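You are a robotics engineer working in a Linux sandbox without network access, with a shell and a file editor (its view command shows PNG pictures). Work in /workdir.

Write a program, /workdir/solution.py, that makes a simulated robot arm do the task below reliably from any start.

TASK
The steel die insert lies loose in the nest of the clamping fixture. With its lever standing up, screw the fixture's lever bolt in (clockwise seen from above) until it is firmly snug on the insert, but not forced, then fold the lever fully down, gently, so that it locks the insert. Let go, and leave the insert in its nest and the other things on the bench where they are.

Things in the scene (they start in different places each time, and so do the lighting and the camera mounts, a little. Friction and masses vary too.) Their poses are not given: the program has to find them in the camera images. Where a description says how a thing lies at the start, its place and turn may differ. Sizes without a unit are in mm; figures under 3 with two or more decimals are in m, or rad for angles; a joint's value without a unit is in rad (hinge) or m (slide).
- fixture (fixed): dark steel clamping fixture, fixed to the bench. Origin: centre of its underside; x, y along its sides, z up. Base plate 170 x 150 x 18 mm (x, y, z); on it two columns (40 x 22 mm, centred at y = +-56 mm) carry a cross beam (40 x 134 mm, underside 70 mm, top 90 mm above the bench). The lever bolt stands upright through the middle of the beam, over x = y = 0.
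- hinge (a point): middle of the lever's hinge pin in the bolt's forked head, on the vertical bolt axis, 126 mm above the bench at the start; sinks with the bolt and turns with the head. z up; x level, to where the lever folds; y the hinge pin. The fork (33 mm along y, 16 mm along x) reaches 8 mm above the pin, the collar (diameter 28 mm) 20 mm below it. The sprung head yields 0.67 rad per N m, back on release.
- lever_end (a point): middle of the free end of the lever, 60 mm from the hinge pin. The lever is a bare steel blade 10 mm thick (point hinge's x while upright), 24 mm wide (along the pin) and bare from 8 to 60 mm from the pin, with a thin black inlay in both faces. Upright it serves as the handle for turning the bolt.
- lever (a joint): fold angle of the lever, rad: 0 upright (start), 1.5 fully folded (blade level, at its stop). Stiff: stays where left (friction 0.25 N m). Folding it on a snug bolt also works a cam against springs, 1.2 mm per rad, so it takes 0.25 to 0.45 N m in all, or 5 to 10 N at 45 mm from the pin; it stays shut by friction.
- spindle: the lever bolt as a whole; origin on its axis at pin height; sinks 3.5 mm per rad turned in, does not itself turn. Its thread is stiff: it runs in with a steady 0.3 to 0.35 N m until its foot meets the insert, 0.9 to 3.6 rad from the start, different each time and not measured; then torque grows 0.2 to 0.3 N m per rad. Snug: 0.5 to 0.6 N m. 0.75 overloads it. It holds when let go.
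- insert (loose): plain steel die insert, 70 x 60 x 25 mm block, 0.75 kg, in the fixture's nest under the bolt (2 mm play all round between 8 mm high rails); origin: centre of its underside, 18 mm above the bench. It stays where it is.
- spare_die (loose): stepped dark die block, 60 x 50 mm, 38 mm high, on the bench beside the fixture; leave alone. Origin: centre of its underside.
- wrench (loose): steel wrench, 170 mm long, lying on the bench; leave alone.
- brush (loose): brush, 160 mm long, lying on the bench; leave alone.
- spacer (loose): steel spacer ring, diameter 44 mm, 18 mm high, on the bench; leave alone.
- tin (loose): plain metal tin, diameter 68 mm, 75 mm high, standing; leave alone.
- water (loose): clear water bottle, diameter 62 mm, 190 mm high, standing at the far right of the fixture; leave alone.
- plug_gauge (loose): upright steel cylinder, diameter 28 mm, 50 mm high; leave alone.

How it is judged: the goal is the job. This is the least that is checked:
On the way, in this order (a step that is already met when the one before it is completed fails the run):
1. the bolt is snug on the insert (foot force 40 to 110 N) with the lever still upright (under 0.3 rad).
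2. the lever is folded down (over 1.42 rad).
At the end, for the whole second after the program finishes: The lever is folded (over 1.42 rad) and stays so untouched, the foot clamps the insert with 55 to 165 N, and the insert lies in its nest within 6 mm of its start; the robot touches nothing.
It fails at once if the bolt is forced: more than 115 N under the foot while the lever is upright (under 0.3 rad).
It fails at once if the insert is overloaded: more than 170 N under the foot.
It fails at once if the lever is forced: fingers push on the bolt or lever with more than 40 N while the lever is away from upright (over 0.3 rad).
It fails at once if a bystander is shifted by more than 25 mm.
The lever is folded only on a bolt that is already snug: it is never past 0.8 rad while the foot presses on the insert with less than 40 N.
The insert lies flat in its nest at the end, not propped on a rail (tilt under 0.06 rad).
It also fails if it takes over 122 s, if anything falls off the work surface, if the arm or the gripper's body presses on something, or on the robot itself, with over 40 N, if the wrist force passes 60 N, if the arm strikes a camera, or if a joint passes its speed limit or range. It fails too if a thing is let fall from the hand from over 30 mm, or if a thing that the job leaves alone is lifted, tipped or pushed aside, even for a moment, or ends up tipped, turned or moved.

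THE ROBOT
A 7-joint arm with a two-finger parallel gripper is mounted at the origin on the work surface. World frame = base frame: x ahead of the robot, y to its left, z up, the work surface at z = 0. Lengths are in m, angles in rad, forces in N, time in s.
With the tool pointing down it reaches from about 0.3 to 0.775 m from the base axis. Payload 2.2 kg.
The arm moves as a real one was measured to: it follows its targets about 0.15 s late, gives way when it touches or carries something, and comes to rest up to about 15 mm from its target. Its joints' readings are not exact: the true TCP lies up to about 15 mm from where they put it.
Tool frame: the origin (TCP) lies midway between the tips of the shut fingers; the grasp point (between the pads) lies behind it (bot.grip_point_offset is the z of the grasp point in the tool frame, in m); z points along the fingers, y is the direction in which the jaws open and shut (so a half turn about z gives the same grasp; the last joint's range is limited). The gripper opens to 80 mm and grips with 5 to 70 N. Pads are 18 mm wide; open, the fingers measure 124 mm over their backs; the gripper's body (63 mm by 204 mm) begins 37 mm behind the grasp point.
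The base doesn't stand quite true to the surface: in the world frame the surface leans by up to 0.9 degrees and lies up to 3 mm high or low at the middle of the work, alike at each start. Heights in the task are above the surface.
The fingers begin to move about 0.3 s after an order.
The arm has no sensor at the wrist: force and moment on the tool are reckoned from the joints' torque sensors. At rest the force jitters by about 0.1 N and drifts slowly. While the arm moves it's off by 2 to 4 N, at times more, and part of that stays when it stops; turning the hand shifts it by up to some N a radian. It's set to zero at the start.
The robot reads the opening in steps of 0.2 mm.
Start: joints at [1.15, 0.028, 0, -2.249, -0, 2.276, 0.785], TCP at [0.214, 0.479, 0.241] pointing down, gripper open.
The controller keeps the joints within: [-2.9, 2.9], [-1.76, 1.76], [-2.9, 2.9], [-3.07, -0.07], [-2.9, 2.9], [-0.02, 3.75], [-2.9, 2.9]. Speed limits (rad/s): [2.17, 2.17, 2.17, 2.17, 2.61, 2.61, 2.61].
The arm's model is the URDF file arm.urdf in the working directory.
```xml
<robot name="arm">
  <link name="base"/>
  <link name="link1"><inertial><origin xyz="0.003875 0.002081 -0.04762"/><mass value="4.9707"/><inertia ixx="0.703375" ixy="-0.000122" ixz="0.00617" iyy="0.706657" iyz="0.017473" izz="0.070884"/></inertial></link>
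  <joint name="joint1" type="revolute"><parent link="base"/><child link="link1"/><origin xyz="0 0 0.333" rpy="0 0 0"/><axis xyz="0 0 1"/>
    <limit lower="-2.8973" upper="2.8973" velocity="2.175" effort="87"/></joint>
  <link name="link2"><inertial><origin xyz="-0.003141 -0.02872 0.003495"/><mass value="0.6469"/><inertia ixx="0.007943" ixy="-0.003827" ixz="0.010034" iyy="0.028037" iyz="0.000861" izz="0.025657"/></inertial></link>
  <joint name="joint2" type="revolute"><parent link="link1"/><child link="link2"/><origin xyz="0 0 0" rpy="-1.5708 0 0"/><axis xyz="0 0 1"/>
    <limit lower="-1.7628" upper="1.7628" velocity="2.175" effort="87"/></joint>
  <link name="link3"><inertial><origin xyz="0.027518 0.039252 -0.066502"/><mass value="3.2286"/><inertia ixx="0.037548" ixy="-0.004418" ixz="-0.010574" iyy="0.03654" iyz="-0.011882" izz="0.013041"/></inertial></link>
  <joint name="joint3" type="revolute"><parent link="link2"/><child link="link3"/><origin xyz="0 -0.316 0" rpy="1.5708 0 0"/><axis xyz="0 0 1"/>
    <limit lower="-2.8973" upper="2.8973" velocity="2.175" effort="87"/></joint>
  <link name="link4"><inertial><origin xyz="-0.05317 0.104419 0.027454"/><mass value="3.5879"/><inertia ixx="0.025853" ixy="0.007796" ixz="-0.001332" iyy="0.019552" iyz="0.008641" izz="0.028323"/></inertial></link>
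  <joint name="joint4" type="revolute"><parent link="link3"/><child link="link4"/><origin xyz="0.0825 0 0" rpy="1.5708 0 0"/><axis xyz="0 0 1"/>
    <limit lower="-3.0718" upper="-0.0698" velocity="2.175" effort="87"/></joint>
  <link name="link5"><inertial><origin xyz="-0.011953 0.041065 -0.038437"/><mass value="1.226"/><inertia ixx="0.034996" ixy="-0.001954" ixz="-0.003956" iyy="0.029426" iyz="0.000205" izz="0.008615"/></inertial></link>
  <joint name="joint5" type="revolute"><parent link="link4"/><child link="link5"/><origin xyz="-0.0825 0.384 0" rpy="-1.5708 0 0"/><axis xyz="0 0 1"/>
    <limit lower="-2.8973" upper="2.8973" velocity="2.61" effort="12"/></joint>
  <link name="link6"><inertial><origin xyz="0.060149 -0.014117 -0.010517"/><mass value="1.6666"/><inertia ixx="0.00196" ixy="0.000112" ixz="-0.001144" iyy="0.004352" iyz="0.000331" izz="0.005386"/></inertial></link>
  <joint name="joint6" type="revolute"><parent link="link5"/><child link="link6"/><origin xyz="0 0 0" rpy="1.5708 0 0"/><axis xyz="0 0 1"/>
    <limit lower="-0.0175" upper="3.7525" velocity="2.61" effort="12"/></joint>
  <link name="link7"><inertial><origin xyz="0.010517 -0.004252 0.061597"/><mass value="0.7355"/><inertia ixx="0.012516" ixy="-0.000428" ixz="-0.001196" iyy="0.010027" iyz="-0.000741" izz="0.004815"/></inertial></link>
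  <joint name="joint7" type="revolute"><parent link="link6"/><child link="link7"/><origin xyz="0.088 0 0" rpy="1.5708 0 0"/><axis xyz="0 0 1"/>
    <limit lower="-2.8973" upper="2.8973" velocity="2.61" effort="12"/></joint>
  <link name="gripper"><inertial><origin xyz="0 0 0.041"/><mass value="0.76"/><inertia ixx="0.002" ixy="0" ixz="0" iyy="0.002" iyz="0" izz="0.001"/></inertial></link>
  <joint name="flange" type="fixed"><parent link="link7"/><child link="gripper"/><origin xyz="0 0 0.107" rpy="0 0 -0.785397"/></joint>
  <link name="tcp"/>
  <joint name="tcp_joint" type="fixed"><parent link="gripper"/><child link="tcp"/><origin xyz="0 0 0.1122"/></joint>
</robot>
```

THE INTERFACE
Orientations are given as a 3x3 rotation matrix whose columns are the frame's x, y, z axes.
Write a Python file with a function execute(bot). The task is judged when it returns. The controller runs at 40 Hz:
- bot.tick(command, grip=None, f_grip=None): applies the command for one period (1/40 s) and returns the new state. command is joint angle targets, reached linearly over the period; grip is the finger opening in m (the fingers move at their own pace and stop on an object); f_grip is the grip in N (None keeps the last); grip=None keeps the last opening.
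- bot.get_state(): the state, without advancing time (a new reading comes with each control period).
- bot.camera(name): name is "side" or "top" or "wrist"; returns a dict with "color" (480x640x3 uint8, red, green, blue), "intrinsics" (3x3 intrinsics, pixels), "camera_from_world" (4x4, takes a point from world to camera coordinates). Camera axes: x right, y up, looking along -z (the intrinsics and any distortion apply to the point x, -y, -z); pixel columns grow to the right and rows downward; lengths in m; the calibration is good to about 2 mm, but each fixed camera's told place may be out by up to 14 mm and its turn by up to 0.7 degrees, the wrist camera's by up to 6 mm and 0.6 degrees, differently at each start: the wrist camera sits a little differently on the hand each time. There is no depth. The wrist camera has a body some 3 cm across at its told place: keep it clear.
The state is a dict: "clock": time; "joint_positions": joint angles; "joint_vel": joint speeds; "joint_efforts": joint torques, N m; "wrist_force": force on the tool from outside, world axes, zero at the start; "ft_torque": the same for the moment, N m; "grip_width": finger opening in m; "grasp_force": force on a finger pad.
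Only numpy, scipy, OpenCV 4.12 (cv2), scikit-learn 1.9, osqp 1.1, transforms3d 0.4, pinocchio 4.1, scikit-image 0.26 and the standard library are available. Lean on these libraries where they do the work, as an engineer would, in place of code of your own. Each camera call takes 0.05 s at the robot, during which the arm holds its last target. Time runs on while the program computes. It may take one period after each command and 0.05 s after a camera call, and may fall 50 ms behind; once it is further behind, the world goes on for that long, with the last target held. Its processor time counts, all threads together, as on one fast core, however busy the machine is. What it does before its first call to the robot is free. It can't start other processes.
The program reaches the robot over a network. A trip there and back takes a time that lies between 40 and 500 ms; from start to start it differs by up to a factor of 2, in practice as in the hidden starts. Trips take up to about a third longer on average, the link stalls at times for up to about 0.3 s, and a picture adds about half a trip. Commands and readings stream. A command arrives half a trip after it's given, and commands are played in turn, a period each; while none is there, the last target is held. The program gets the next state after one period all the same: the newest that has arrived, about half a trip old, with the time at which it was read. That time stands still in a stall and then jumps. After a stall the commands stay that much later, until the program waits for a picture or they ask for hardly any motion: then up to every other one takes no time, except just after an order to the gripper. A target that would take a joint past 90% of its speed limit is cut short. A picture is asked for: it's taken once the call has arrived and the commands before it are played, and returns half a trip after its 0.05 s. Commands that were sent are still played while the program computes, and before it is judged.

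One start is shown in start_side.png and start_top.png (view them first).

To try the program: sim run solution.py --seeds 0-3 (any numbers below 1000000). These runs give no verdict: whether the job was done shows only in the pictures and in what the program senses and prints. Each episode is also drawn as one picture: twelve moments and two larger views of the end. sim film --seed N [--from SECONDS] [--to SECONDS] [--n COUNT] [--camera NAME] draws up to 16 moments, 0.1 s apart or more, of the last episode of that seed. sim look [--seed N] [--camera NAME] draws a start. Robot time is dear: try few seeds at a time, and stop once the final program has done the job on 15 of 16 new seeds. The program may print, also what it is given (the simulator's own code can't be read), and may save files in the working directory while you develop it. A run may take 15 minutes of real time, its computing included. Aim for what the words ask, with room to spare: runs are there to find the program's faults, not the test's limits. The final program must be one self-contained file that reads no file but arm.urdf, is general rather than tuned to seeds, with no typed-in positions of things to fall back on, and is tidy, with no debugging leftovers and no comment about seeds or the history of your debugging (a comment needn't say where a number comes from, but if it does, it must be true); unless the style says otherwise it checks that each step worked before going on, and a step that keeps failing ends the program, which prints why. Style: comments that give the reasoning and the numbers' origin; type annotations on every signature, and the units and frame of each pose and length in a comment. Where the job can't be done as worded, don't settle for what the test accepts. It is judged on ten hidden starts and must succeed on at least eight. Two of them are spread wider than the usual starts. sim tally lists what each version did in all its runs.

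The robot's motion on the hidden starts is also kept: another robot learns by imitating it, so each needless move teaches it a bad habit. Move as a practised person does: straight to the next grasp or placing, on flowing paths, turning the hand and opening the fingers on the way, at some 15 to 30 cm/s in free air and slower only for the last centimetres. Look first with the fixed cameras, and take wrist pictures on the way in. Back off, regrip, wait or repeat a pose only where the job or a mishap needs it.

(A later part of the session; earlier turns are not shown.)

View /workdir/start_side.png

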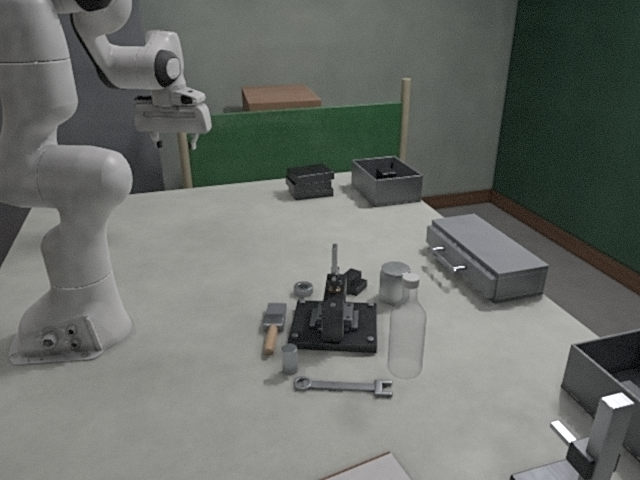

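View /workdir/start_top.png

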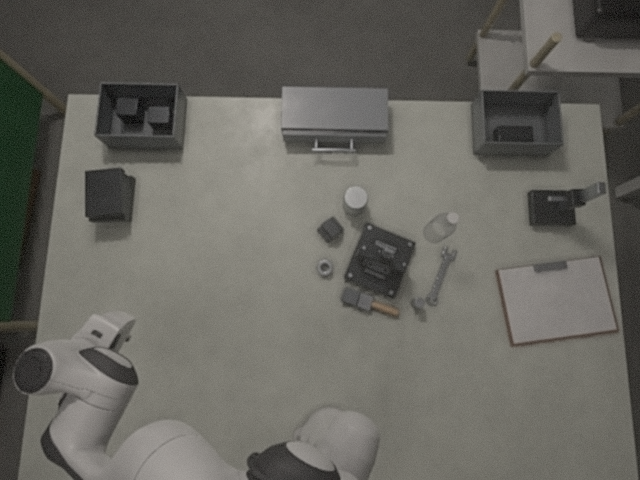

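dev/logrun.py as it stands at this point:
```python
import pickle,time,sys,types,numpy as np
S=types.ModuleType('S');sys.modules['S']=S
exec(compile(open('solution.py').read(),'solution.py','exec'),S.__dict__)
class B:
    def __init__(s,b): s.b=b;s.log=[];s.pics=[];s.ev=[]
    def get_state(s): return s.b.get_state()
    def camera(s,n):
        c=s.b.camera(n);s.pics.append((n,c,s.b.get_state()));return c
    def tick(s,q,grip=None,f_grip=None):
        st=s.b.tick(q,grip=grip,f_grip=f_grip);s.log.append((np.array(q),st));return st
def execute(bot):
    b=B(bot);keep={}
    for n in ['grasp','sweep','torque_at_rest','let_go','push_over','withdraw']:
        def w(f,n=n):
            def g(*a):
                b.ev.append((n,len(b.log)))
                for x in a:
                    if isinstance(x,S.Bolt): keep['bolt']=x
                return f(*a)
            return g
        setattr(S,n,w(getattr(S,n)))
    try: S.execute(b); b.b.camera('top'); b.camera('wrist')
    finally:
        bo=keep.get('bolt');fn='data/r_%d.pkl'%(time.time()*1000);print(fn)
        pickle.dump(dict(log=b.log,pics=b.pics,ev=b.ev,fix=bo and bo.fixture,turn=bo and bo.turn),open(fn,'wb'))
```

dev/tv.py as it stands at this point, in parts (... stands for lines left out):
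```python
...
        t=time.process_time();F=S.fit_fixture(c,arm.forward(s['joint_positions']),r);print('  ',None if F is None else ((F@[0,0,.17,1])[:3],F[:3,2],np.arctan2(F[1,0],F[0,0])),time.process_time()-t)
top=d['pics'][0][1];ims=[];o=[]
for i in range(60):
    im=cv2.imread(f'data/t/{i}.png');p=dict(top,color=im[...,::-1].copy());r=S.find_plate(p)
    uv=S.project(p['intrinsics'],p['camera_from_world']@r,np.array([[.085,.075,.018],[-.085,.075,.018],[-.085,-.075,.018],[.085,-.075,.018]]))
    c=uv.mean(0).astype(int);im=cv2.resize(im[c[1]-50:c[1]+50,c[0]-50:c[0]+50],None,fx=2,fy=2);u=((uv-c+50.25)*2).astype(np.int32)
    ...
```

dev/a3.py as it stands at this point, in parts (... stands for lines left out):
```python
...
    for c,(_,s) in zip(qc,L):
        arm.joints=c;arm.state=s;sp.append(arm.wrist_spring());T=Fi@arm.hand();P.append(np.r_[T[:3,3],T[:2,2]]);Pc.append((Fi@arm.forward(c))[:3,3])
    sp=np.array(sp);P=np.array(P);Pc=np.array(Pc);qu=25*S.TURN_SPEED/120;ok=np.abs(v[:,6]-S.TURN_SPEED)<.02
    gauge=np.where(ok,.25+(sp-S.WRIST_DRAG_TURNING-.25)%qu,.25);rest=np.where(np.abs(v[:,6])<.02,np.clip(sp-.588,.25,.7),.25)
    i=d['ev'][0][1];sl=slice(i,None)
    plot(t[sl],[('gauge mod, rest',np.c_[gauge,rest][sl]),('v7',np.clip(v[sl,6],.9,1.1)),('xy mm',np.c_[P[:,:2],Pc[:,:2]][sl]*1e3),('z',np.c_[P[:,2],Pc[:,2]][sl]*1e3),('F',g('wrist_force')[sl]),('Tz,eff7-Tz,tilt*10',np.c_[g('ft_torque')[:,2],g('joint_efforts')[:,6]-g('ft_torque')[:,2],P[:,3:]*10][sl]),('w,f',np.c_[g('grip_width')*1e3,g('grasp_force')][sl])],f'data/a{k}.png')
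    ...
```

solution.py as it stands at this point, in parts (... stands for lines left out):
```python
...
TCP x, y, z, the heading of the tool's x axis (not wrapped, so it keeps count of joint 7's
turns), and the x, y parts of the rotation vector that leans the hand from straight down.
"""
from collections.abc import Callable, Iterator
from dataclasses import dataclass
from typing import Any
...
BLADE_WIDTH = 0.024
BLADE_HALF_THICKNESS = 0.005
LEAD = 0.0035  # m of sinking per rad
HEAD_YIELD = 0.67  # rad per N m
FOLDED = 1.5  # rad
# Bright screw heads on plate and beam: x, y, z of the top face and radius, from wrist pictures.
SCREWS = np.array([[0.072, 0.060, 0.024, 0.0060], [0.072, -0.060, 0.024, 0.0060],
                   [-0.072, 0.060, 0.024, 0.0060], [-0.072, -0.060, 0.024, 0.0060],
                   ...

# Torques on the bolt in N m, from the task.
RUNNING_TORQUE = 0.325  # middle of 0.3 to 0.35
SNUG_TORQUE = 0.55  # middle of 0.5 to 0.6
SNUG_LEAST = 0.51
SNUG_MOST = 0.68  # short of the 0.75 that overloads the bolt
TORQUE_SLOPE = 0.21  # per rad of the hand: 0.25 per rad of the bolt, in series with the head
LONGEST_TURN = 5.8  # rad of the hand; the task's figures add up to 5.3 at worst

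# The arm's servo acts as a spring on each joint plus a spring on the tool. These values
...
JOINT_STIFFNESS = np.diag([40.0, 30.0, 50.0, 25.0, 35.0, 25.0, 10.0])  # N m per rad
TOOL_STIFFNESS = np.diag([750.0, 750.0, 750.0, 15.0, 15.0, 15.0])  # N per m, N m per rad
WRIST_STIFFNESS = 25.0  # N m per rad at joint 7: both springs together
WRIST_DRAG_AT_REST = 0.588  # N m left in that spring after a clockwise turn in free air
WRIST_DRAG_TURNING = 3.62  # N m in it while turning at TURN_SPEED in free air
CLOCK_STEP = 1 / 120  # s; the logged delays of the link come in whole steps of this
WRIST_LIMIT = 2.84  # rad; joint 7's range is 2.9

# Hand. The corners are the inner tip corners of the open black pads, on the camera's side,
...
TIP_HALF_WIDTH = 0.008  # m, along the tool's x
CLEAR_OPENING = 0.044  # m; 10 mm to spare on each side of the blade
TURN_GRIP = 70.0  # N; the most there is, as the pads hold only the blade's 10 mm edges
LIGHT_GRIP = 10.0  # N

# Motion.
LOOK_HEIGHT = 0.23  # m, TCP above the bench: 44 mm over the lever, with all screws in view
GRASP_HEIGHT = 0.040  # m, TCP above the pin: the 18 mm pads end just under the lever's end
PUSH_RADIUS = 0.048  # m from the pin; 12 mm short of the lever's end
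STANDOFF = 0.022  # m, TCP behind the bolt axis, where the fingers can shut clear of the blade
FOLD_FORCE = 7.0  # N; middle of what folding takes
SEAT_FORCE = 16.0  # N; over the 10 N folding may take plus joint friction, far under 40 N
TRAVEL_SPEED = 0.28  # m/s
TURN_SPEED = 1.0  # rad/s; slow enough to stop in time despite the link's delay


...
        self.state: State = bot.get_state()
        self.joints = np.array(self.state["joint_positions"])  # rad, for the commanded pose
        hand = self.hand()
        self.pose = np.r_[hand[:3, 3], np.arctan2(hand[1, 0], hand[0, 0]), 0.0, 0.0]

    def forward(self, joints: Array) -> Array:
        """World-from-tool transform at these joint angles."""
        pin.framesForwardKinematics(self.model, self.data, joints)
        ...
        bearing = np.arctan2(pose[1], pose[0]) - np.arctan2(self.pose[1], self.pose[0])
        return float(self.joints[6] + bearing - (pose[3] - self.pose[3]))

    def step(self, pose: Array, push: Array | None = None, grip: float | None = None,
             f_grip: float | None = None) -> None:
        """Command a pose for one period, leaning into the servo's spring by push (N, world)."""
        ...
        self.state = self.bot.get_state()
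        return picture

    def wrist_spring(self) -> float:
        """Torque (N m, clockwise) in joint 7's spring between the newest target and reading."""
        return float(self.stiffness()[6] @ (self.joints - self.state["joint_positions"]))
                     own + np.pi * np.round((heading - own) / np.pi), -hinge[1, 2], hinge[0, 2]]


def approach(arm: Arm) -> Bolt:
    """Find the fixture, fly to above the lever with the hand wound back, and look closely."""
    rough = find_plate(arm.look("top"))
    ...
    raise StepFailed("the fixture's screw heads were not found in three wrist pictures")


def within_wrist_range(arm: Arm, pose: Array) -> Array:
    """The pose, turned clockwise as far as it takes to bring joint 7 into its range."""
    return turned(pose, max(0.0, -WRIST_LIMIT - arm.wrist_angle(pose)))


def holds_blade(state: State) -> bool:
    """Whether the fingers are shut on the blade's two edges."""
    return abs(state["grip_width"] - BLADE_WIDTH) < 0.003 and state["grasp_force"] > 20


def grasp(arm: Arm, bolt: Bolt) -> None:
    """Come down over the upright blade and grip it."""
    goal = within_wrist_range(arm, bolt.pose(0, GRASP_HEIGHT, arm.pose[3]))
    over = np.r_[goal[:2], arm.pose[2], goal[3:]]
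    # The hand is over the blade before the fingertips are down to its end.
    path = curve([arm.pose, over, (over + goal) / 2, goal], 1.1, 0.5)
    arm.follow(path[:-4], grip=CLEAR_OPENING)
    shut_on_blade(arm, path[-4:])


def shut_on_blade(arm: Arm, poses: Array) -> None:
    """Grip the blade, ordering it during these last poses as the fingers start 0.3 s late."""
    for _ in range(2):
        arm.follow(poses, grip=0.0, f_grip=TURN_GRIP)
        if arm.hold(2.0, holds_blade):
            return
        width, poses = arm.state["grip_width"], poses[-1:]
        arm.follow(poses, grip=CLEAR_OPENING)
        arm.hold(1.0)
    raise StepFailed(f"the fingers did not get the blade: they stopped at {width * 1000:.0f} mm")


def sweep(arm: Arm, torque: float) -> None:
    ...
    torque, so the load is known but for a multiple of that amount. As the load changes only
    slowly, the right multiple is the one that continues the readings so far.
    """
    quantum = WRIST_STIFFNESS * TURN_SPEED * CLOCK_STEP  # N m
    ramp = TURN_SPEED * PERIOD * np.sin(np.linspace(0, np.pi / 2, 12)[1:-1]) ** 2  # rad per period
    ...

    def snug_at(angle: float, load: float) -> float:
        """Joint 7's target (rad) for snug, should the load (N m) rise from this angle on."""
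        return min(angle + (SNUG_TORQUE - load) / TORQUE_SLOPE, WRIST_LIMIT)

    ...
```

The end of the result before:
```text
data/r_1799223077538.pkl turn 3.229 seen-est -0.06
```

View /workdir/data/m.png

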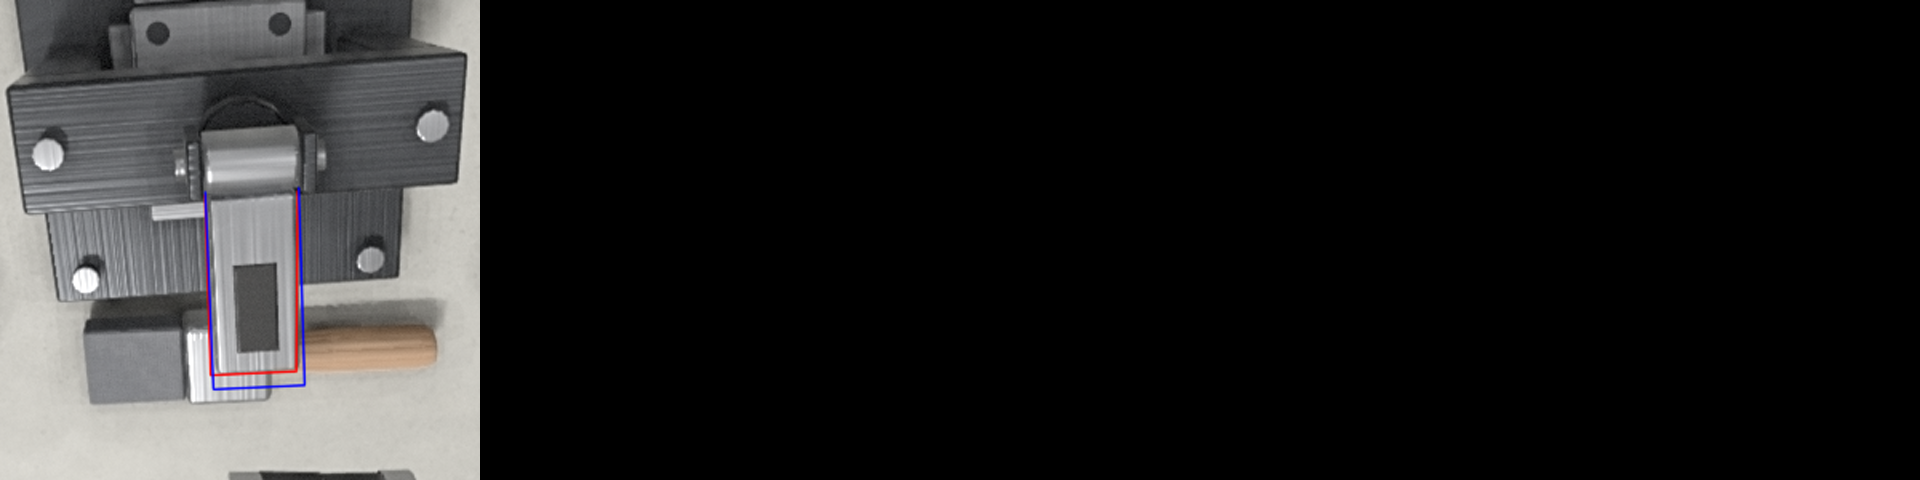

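```bash
cd /workdir; cat > dev/a5.py <<'E'
import sys;sys.path[:0]=['.','dev']
import solution as S,pickle,glob,numpy as np
from scipy.optimize import least_squares
np.set_printoptions(precision=4,suppress=True,linewidth=200)
class Fake:
    def get_state(s): return {'joint_positions':np.array([1.15,0.028,0,-2.249,0,2.276,.785])}
arm=S.Arm(Fake())
for f in sorted(glob.glob('data/p1_*')):
    L=pickle.load(open(f,'rb'))['log'];g=lambda k:np.array([s[k] for _,s in L]);qc=np.array([q for q,_ in L]);q=g('joint_positions');t=np.round(g('clock')*120)/120;v=g('joint_vel')[:,6]
    for a,b in((224,336),(336,488),(488,680)):
        I=np.array([i for i in range(a+20,b-3) if abs(v[i])>.25 and t[i+2]>t[i-2]]);acc=(v[I+2]-v[I-2])/(t[I+2]-t[I-2]);sg=np.sign(v[I[0]])
        best=[]
        for n in range(0,60):
            c=np.interp(t[I]-t[a]-n/120,(np.arange(a,b)-a)/40,qc[a:b,6]);tau=25*(c-q[I,6])
            A=np.c_[np.ones(len(I)),v[I],acc];x=np.linalg.lstsq(A,tau,rcond=None)[0];best.append((abs(x[1]-3.0),x,(tau-A@x).std()))
        print(sg,min(best,key=lambda z:z[0])[1:])
for f in sorted(glob.glob('data/r_*'))[-1:]:
    d=pickle.load(open(f,'rb'));L=d['log'];ev=dict(d['ev'])
    for i in range(ev['sweep']+30,ev['let_go']+2,4):
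        c,s=L[i];arm.joints=c;arm.state=s;sp=arm.wrist_spring();v=s['joint_vel'][6];ax=arm.hand()[:3,2]
        print(round(s['clock'],3),np.r_[s['joint_positions'][6],v,.3+(sp-3*v-.588-.3)%(25/120),sp-3*v-.588,s['joint_efforts'][6]+ax@s['ft_torque']])
E
python dev/a5.py
```

```text
1.0 (array([0.6106, 3.0162, 0.0603]), np.float64(0.005338119326075436))
1.0 (array([0.5649, 3.0702, 0.0452]), np.float64(0.01798637504209315))
-1.0 (array([-0.0135,  3.0907, -0.1616]), np.float64(0.6866227944859034))
1.0 (array([0.6028, 3.0166, 0.0586]), np.float64(0.0051376593958830956))
1.0 (array([0.5934, 3.0238, 0.0562]), np.float64(0.002699753116020977))
-1.0 (array([-1.6877,  3.0417, -0.0701]), np.float64(1.647825833215635))
1.0 (array([0.6056, 3.0231, 0.057 ]), np.float64(0.004779726039285957))
1.0 (array([0.5968, 3.0253, 0.0577]), np.float64(0.002801075383418004))
-1.0 (array([-0.4284,  3.0157,  0.0599]), np.float64(0.00589877379527493))
6.292 [-1.6611  0.8803  0.4084  7.2834  0.4812]
6.392 [-1.5695  0.9504  0.4158  7.2908  0.4733]
6.492 [-1.4727  0.9821  0.4051  7.2801  0.4759]
6.592 [-1.3737  0.9959  0.3951  7.2701  0.4599]
6.692 [-1.274   0.9988  0.3981  7.2731  0.4487]
6.792 [-1.1741  1.001   0.3959  7.2709  0.4627]
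6.892 [-1.074   1.0007  0.3985  7.2735  0.4677]
6.975 [-0.9906  1.0008  0.3985  7.6902  0.4647]
7.092 [-0.8739  0.9994  0.4024  7.2774  0.4659]
7.192 [-0.7739  1.0007  0.3981  7.2731  0.4741]
7.258 [-0.7072  0.9995  0.4016  8.11    0.4525]
7.383 [-0.5822  1.0005  0.398   7.4813  0.4529]
7.492 [-0.4739  0.9999  0.3997  7.2747  0.4487]
7.575 [-0.3907  0.9988  0.4033  7.6949  0.4534]
7.7 [-0.2659  0.9983  0.4044  7.0711  0.4508]
7.775 [-0.191   0.9988  0.4026  7.6943  0.4555]
7.883 [-0.0878  0.9653  0.4181  7.7097  0.4761]
7.983 [0.0098 0.9852 0.4119 7.7036 0.4673]
8.1 [0.1253 0.9931 0.4097 7.2847 0.4487]
8.192 [0.2165 0.9939 0.4131 7.4964 0.4561]
8.292 [0.3161 0.9958 0.4096 7.4929 0.459 ]
8.4 [0.4241 0.9964 0.4086 7.2836 0.4639]
8.492 [0.5154 0.9972 0.4063 7.4896 0.4517]
8.583 [0.607  1.0003 0.3971 7.6888 0.4605]
8.692 [0.7154 0.9996 0.3989 7.4822 0.4534]
8.8 [0.8236 0.9985 0.4112 7.2862 0.4494]
8.875 [0.8984 0.9957 0.4297 7.9297 0.4458]
8.992 [1.0146 0.9929 0.4576 7.5409 0.4389]
9.092 [1.114  0.9936 0.4742 7.5575 0.4468]
9.2 [1.2218 0.9931 0.4969 7.3719 0.4435]
9.292 [1.3129 0.9928 0.372  7.247  0.4424]
9.392 [1.4123 0.9934 0.4726 5.6809 0.4374]
9.45 [1.4702 0.9925 0.3413 4.2996 0.4566]
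9.592 [1.6078 0.8915 0.3394 1.1728 0.3718]
9.675 [1.6713 0.5968 0.4772 0.4772 0.2924]
9.792 [1.716  0.2207 0.487  0.487  0.3951]
9.892 [1.73   0.0821 0.3429 0.5512 0.4631]
9.975 [1.7346 0.0349 0.3704 0.5787 0.4832]
10.083 [1.7374 0.0151 0.3588 0.5672 0.4942]
10.183 [1.7384 0.0058 0.3224 0.5307 0.4871]
```

```bash
cd /workdir; cat > dev/ed.py <<'E'
s=open('solution.py').read()
def rep(a,b):
    global s
    assert s.count(a)==1,a
    s=s.replace(a,b)
def between(a,b,new):
    global s
    i=s.index(a);j=s.index(b,i) if b else len(s);s=s[:i]+new+s[j:]
rep("from collections.abc import Callable, Iterator","from collections.abc import Callable")
rep("HEAD_YIELD = 0.67  # rad per N m\n","HEAD_YIELD = 0.67  # rad per N m\nFREE_RUN = 0.9  # rad; the foot meets the insert no sooner\n")
between("SNUG_TORQUE = 0.55","TORQUE_SLOPE","""SNUG_TORQUE = 0.56  # within 0.5 to 0.6; the gauge reads a little high with side load
SNUG_LEAST = 0.525  # below this the bolt gets a further turn
SNUG_MOST = 0.68  # short of the 0.75 that overloads the bolt
""")
between("WRIST_DRAG_AT_REST =","CLOCK_STEP","""WRIST_FRICTION = 0.595  # N m in that spring to turn clockwise, from logs in free air
WRIST_DAMPING = 3.02  # N m per rad/s, from the same logs
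""")
rep("WRIST_LIMIT = 2.84","WRIST_LIMIT = 2.86")
rep("LIGHT_GRIP = 10.0  # N\n","GRIP_YIELD = 0.1  # rad per N m that the blade twists in the pads, from wrist pictures\nLIGHT_GRIP = 10.0  # N\n")
rep("""np.arctan2(hand[1, 0], hand[0, 0]), 0.0, 0.0]
""","""np.arctan2(hand[1, 0], hand[0, 0]), 0.0, 0.0]
        self.push = np.zeros(3)  # N, world; the force the hand is commanded to exert
""")
between("    def step(self","    def look(",'''    def step(self, pose: Array, grip: float | None = None, f_grip: float | None = None) -> None:
        """Command a pose for one period, the target set beyond it by what the push takes."""
        self.pose, self.joints = pose, self.solve(pose, self.joints)
        lead = np.linalg.solve(self.stiffness(), self.jacobian(self.joints)[:3].T @ self.push)
        self.state = self.bot.tick(self.joints + lead, grip=grip, f_grip=f_grip)

    def follow(self, poses: Array, grip: float | None = None, f_grip: float | None = None,
               early: float = np.inf) -> None:
        """Run through poses as any push fades; order grip (m), f_grip (N) early s before the end."""
        for index, pose in enumerate(poses):
            left = len(poses) - 1 - index
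            self.push = self.push * left / (left + 1)
            self.step(pose, *((grip, f_grip) if left * PERIOD <= early else ()))

    def hold(self, timeout: float, until: Callable[[State], bool] | None = None) -> bool:
        """Keep the pose until the state passes the test; False once the timeout (s) is over."""
        for _ in range(round(timeout / PERIOD)):
            if until is not None and until(self.state):
                return True
            self.step(self.pose)
        return False

''')
between("    def wrist_spring(","\n\n# ------",'''    def wrist_load(self) -> float:
        """Torque (N m) against a clockwise turn, were the newest target the one being played."""
        spring = self.stiffness()[6] @ (self.joints - self.state["joint_positions"])
        return float(spring - WRIST_FRICTION - WRIST_DAMPING * self.state["joint_vel"][6])
''')
between("def approach(","def holds_blade",'''def within_wrist_range(arm: Arm, pose: Array) -> Array:
    """The pose, turned clockwise as far as it takes to bring joint 7 into its range."""
    return turned(pose, max(0.0, -WRIST_LIMIT - arm.wrist_angle(pose)))


def approach(arm: Arm) -> Bolt:
    """Find the fixture, fly to above the lever with the hand wound back, and look closely."""
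    rough = find_plate(arm.look("top"))
    above = Bolt(rough).pose(0, LOOK_HEIGHT - PIN_HEIGHT, arm.pose[3])
    # Start as far anticlockwise as joint 7 allows, or all but: the pads forgive 0.05 rad.
    half_turns = np.floor((arm.wrist_angle(above) + WRIST_LIMIT + 0.05) / np.pi)
    above = within_wrist_range(arm, turned(above, -np.pi * half_turns))
    swing = abs(arm.wrist_angle(above) - arm.joints[6])
    cruise = max(np.linalg.norm(above[:3] - arm.pose[:3]) / TRAVEL_SPEED, swing / SWING_SPEED)
    # A slight arch keeps the fingers well over the 190 mm bottle.
    arch = (arm.pose + above) / 2 + [0, 0, 0.05, 0, 0, 0]
    arm.follow(curve([arm.pose, arch, above], cruise + 0.6, 0.6))
    # Should the lever or a glint hide screws, a view shifted by this (m, world) shows them.
    for shift in ([0, 0, 0], [-0.04, 0, 0.04], [0, 0.04, 0.07]):
        if any(shift):
            view = within_wrist_range(arm, above + np.r_[shift, 0, 0, 0])
            arm.follow(curve([arm.pose, view], 0.7, 0.35))
        arm.hold(0.15)  # the arm's lag
        picture = arm.look("wrist")
        fixture = fit_fixture(picture, arm.hand(), rough)
        if fixture is not None:
            return Bolt(fixture)
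    raise StepFailed("the fixture's screw heads were not found in three wrist pictures")


''')
rep("TURN_SPEED = 1.0","SWING_SPEED = 1.9  # rad/s of joint 7 in free air; its limit is 2.61\nTURN_SPEED = 1.0")
between("def grasp(",None,'''def open_fingers(arm: Arm) -> None:
    """Open the fingers where the hand is, and see that they are clear of the blade."""
    arm.step(arm.pose, grip=CLEAR_OPENING)
    if not arm.hold(2.0, lambda state: state["grip_width"] > BLADE_WIDTH + 0.005):
        raise StepFailed("the fingers did not open")


def grip_at_end(arm: Arm, poses: Array) -> None:
    """Run through poses that end astride the blade, and grip it."""
    arm.follow(poses[:-6], grip=CLEAR_OPENING)
    arm.follow(poses[-6:], grip=0.0, f_grip=TURN_GRIP)  # ahead of time: the fingers start late
    if arm.hold(2.0, holds_blade):
        return
    open_fingers(arm)
    arm.step(arm.pose, grip=0.0)
    if not arm.hold(2.5, holds_blade):
        raise StepFailed("the fingers twice failed to get the blade by its edges")


def grasp(arm: Arm, bolt: Bolt) -> None:
    """Come down over the upright blade and grip it."""
    goal = within_wrist_range(arm, bolt.pose(0, GRASP_HEIGHT, arm.pose[3]))
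    over = np.r_[goal[:2], arm.pose[2], goal[3:]]
    # On this curve the hand is over the blade before the fingertips are down to its end.
    grip_at_end(arm, curve([arm.pose, over, (over + goal) / 2, goal], 1.0, 0.45))


def sweep(arm: Arm, torque: float, free_run: float) -> None:
    """Turn clockwise until the bolt should be snug, or joint 7's range ends.

    torque (N m) is the load at the outset, free_run (rad) what the bolt is sure to run freely.
    The goal is always where snug would be if the load rose from the last reading on, so the
    hand stops in time however late or scarce the readings are.

    While turning, the newest target is ahead of the one being played by an unknown number of
    clock steps. At a steady speed each step adds the same amount to the seeming load, so the
    load is known but for a multiple of that amount. As the load changes only slowly, the right
    multiple is the one that continues the readings so far.
    """
    quantum = WRIST_STIFFNESS * TURN_SPEED * CLOCK_STEP  # N m
    stride = TURN_SPEED * PERIOD  # rad
    ramp = stride * np.sin(np.linspace(0, np.pi / 2, 12)[1:-1]) ** 2  # rad per period

    def snug_at(angle: float, load: float) -> float:
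        """Joint 7's target (rad) for snug, should the load (N m) rise from this angle on."""
        trailing = (WRIST_FRICTION + SNUG_TORQUE) / WRIST_STIFFNESS
        return min(angle + (SNUG_TORQUE - load) / TORQUE_SLOPE + trailing, WRIST_LIMIT)

    def advance(angles: Array | list[float]) -> None:
        """Turn by each angle (rad) in one period, sinking with the thread."""
        for angle in angles:
            arm.step(turned(arm.pose, angle) - [0, 0, LEAD * angle, 0, 0, 0])

    readings = [max(torque, RUNNING_TORQUE)] * 3  # N m
    # Joint 7's angle at the last reading; at first, where the head is wound up and the bolt moves.
    read_at = arm.state["joint_positions"][6] + (HEAD_YIELD + GRIP_YIELD) * (readings[0] - torque)
    earliest = goal = snug_at(read_at + free_run, readings[0])
    if goal - arm.joints[6] < 2 * ramp.sum():
        advance(np.diff(progress(0.5, 0.25), prepend=0) * (goal - arm.joints[6]))
        return
    advance(ramp)
    while arm.joints[6] + stride / 2 + ramp.sum() < goal:
        advance([stride])
        angle, speed = arm.state["joint_positions"][6], arm.state["joint_vel"][6]
        if angle > read_at and abs(speed - TURN_SPEED) < 0.03:  # stalls upset the speed
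            # Since the last reading the load has either stayed or risen: centre on halfway.
            lowest = np.median(readings[-3:]) + (TORQUE_SLOPE * (angle - read_at) - quantum) / 2
            readings.append(lowest + (arm.wrist_load() - lowest) % quantum)
            read_at = angle
            goal = max(earliest, snug_at(angle - stride, np.median(readings[-3:])))
    advance(ramp[::-1])


def torque_at_rest(arm: Arm) -> float:
    """Let joint 7 stop after a clockwise turn and read the load on it (N m), free of delays."""
    # A stall of the link also stops the joint, but then far short of its target.
    if not arm.hold(3.0, lambda state: abs(state["joint_vel"][6]) < 0.03 and arm.wrist_load() < 1):
        raise StepFailed("the bolt is jammed: the hand does not follow its target")
    return arm.wrist_load()


def unwind(arm: Arm, bolt: Bolt) -> None:
    """Turn back until the sprung head is relaxed, so that it does not snap, and let go."""
    arm.follow(curve([arm.pose, bolt.pose(0, GRASP_HEIGHT, arm.pose[3])], 0.6, 0.3),
               grip=CLEAR_OPENING, early=0.2)


def tighten(arm: Arm, bolt: Bolt) -> None:
    """Screw the gripped bolt in until it is snug, and let go of it."""
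    unturned = arm.pose[3]  # rad; the hand's heading with the bolt as it started
    torque = 0.0
    for _ in range(10):
        sweep(arm, torque, max(0.0, FREE_RUN - bolt.turn))
        torque = torque_at_rest(arm)
        if not holds_blade(arm.state) or torque < RUNNING_TORQUE / 2:
            raise StepFailed("the blade slipped in the fingers")
        heading = arm.pose[3] + (WRIST_FRICTION + torque) / WRIST_STIFFNESS
        bolt.turn = unturned - heading - (HEAD_YIELD + GRIP_YIELD) * torque
        print(f"Bolt turned in {bolt.turn:.2f} rad, torque {torque:.3f} N m.")
        if torque > SNUG_MOST:
            raise StepFailed("the bolt is tighter than snug, so the lever is not to be folded")
        if torque >= SNUG_LEAST:
            unwind(arm, bolt)
            return
        if bolt.turn > LONGEST_TURN:
            break
        if arm.joints[6] > WRIST_LIMIT - 0.03:
            # Out of range. The blade is the same after a half turn, and the open fingers clear it.
            unwind(arm, bolt)
            open_fingers(arm)
            grip_at_end(arm, curve([arm.pose, turned(arm.pose, -np.pi)],
                                   np.pi / SWING_SPEED + 0.4, 0.4))
            unturned, torque = unturned + np.pi, 0.0
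    raise StepFailed("the bolt does not come snug")


def lever_angle(arm: Arm, bolt: Bolt, side: int) -> float:
    """Fold angle (rad) towards side * hinge x of a lever that touches the fingertips' edge."""
    ahead, _, up, _ = np.linalg.solve(bolt.hinge(), arm.hand()[:, 3])
    edge = side * ahead + TIP_HALF_WIDTH
    return float(np.arctan2(edge, up) + np.arcsin(BLADE_HALF_THICKNESS / np.hypot(edge, up)))


def push_over(arm: Arm, bolt: Bolt, side: int) -> bool:
    """From astride the blade, fold it towards side * hinge x. False if it will not go that way."""

    def touching(angle: float) -> Array:
        """Pose with the fingertips' edge on the back of the blade at this fold angle (rad)."""
        sin, cos = np.sin(angle), np.cos(angle)
        return bolt.pose(side * (PUSH_RADIUS * sin - BLADE_HALF_THICKNESS * cos - TIP_HALF_WIDTH),
                         PUSH_RADIUS * cos + BLADE_HALF_THICKNESS * sin, arm.pose[3])

    def lean(angle: float, force: float) -> None:
        """Push square on the blade at this fold angle (rad) with this force (N) for one period."""
        arm.push = bolt.hinge()[:3, :3] @ [side * np.cos(angle), 0, -np.sin(angle)] * force
        arm.step(touching(angle))

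    arm.follow(curve([arm.pose, touching(STANDOFF)], 0.55, 0.27),
               grip=0.0, f_grip=LIGHT_GRIP, early=0.2)
    # The fingers get past the blade's width only if they have let go and are behind it.
    if not arm.hold(2.0, lambda state: state["grip_width"] < BLADE_WIDTH - 0.003):
        raise StepFailed("the fingers did not shut behind the lever")

    unloaded = np.array(arm.state["wrist_force"])
    for angle in STANDOFF + (FOLDED - STANDOFF) * progress(2.4, 0.7):
        lean(angle, np.interp(angle, [0, 0.4], [0, FOLD_FORCE]))
        load = np.linalg.norm(arm.state["wrist_force"] - unloaded)
        reached = lever_angle(arm, bolt, side)
        if load > 14 and reached < 0.15:  # against the stop that holds the lever upright
            arm.follow(curve([arm.pose, touching(STANDOFF)], 0.5, 0.25))
            return False
        if load > 25:
            raise StepFailed(f"the lever is stuck at {reached:.2f} rad")

    # The last millimetres come from slowly raising the force, so the lever lands softly.
    for low, high in zip((FOLD_FORCE, *SEAT_FORCES), SEAT_FORCES):
        for share in progress(0.7, 0.1):
            lean(FOLDED, low + share * (high - low))
        if arm.hold(1.0, lambda _: lever_angle(arm, bolt, side) > FOLDED - 0.05):
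            print(f"Lever folded to {lever_angle(arm, bolt, side):.2f} rad.")
            return True
    raise StepFailed(f"the lever goes no further than {lever_angle(arm, bolt, side):.2f} rad")


def fold(arm: Arm, bolt: Bolt) -> None:
    """Fold the lever. The head looks the same from both sides, so touch has the last word."""
    if not push_over(arm, bolt, 1):
        print("The lever does not fold that way; going to its other face.")
        open_fingers(arm)
        if not push_over(arm, bolt, -1):
            raise StepFailed("the lever folds neither way")


def withdraw(arm: Arm) -> None:
    """Lift the hand clear, letting go first if a failed step left the blade in it."""
    if holds_blade(arm.state):
        arm.step(arm.pose, grip=CLEAR_OPENING)
        arm.hold(0.5)
    arm.follow(curve([arm.pose, arm.pose + [0, 0, 0.08, 0, 0, 0]], 0.8, 0.4))


def execute(bot: Any) -> None:
    """Do the job, or stop and say why not."""
    arm, bolt = Arm(bot), None
    try:
        bolt = approach(arm)
        grasp(arm, bolt)
        tighten(arm, bolt)
        fold(arm, bolt)
    except StepFailed as reason:
        print(f"Stopped: {reason}.")
    if bolt is not None:
        withdraw(arm)
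''')
rep("LONGEST_TURN = 5.8  # rad of the hand; the task's figures add up to 5.3 at worst","LONGEST_TURN = 5.4  # rad of the bolt; the task's figures add up to 4.9 at worst")
rep("STANDOFF = 0.022  # m, TCP behind the bolt axis, where the fingers can shut clear of the blade","STANDOFF = -0.19  # rad of fold angle: 9 mm behind the blade, where the fingers can shut")
rep("SEAT_FORCE = 16.0  # N; over the 10 N folding may take plus joint friction, far under 40 N","SEAT_FORCES = (16.0, 22.0)  # N, first and second try: over 10 N plus the arm's own friction")
open('solution.py','w').write(s)
E
python dev/ed.py; sed -i "s/'let_go'/'unwind'/" dev/logrun.py
sed -i "s/arm.wrist_spring()/arm.wrist_load()/; s/sp-S.WRIST_DRAG_TURNING/sp/; s/sp-.588/sp/; s/<.02/<.03/g" dev/a3.py
cat > dev/bot.py <<'E'
import sys;sys.path.insert(0,'.')
import solution as S,pickle,glob,cv2,numpy as np
top=pickle.load(open(sorted(glob.glob('data/p1_*'))[0],'rb'))['pics'][0][1];ims=[]
for i in range(60):
    im=cv2.imread(f'data/t/{i}.png');p=dict(top,color=im[...,::-1].copy());r=S.find_plate(p)
    x,y=np.meshgrid(np.arange(.22,-.0,-.0012),np.arange(0,-.24,-.0012),indexing='ij')
    o=cv2.remap(im,S.project(p['intrinsics'],p['camera_from_world']@r,np.dstack([x,y,x*0+.19])).astype(np.float32),None,1)
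    for R,c in((.13,(0,0,255)),(.161,(0,255,0))):cv2.circle(o,(0,183),int(R/.0012),c)
    ims.append(o)
cv2.imwrite('data/m2.png',np.vstack([np.hstack(ims[i*10:i*10+10]) for i in range(6)]))
E
python dev/bot.py; sim run dev/logrun.py --seeds 1-3; python dev/a3.py 3; python dev/a4.py 3
```

View /workdir/data/m2.png

View /workdir/data/a0.png

View /workdir/data/m.png

```text
seed 1: ran (19.27 s, 0.15 s of it while the program computed)
  peaks (forces smoothed over 0.04 s; joint_speed as a share of its limit): {'wrist_N': 13.65, 'joint_speed': 0.74}
  printed:
    Bolt turned in 4.37 rad, torque 0.529 N m.
    Lever folded to 1.50 rad.
    data/r_1799223262209.pkl
seed 2: ran (16.88 s, 0.21 s of it while the program computed)
  peaks (forces smoothed over 0.04 s; joint_speed as a share of its limit): {'wrist_N': 14.48, 'joint_speed': 0.62}
  printed:
    Bolt turned in 3.06 rad, torque 0.544 N m.
    Lever folded to 1.53 rad.
    data/r_1799223260257.pkl
seed 3: ran (18.6 s, 0.2 s of it while the program computed)
  peaks (forces smoothed over 0.04 s; joint_speed as a share of its limit): {'wrist_N': 13.13, 'joint_speed': 0.73}
  printed:
    Bolt turned in 3.56 rad, torque 0.510 N m.
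    Bolt turned in 3.73 rad, torque 0.586 N m.
    Lever folded to 1.52 rad.
    data/r_1799223260777.pkl
seed 1 drawn, picture: /workdir/pics/film_9_1.png
seed 2 drawn, picture: /workdir/pics/film_9_2.png
seed 3 drawn, picture: /workdir/pics/film_9_3.png
3 run
data/r_1799223260257.pkl [('grasp', np.float64(3.3)), ('sweep', np.float64(4.89)), ('torque_at_rest', np.float64(8.68)), ('unwind', np.float64(9.19)), ('push_over', np.float64(9.8)), ('withdraw', np.float64(14.1))]
data/r_1799223260777.pkl [('grasp', np.float64(3.47)), ('sweep', np.float64(5.08)), ('torque_at_rest', np.float64(9.35)), ('sweep', np.float64(9.92)), ('torque_at_rest', np.float64(10.42)), ('unwind', np.float64(10.95)), ('push_over', np.float64(11.54)), ('withdraw', np.float64(15.79))]
data/r_1799223262209.pkl [('grasp', np.float64(3.59)), ('sweep', np.float64(5.32)), ('torque_at_rest', np.float64(10.4)), ('unwind', np.float64(11.08)), ('push_over', np.float64(11.67)), ('withdraw', np.float64(16.08))]
data/r_1799223260257.pkl turn 3.061 seen-est 0.028
data/r_1799223260777.pkl no fit
data/r_1799223262209.pkl turn 4.372 seen-est -0.052
```

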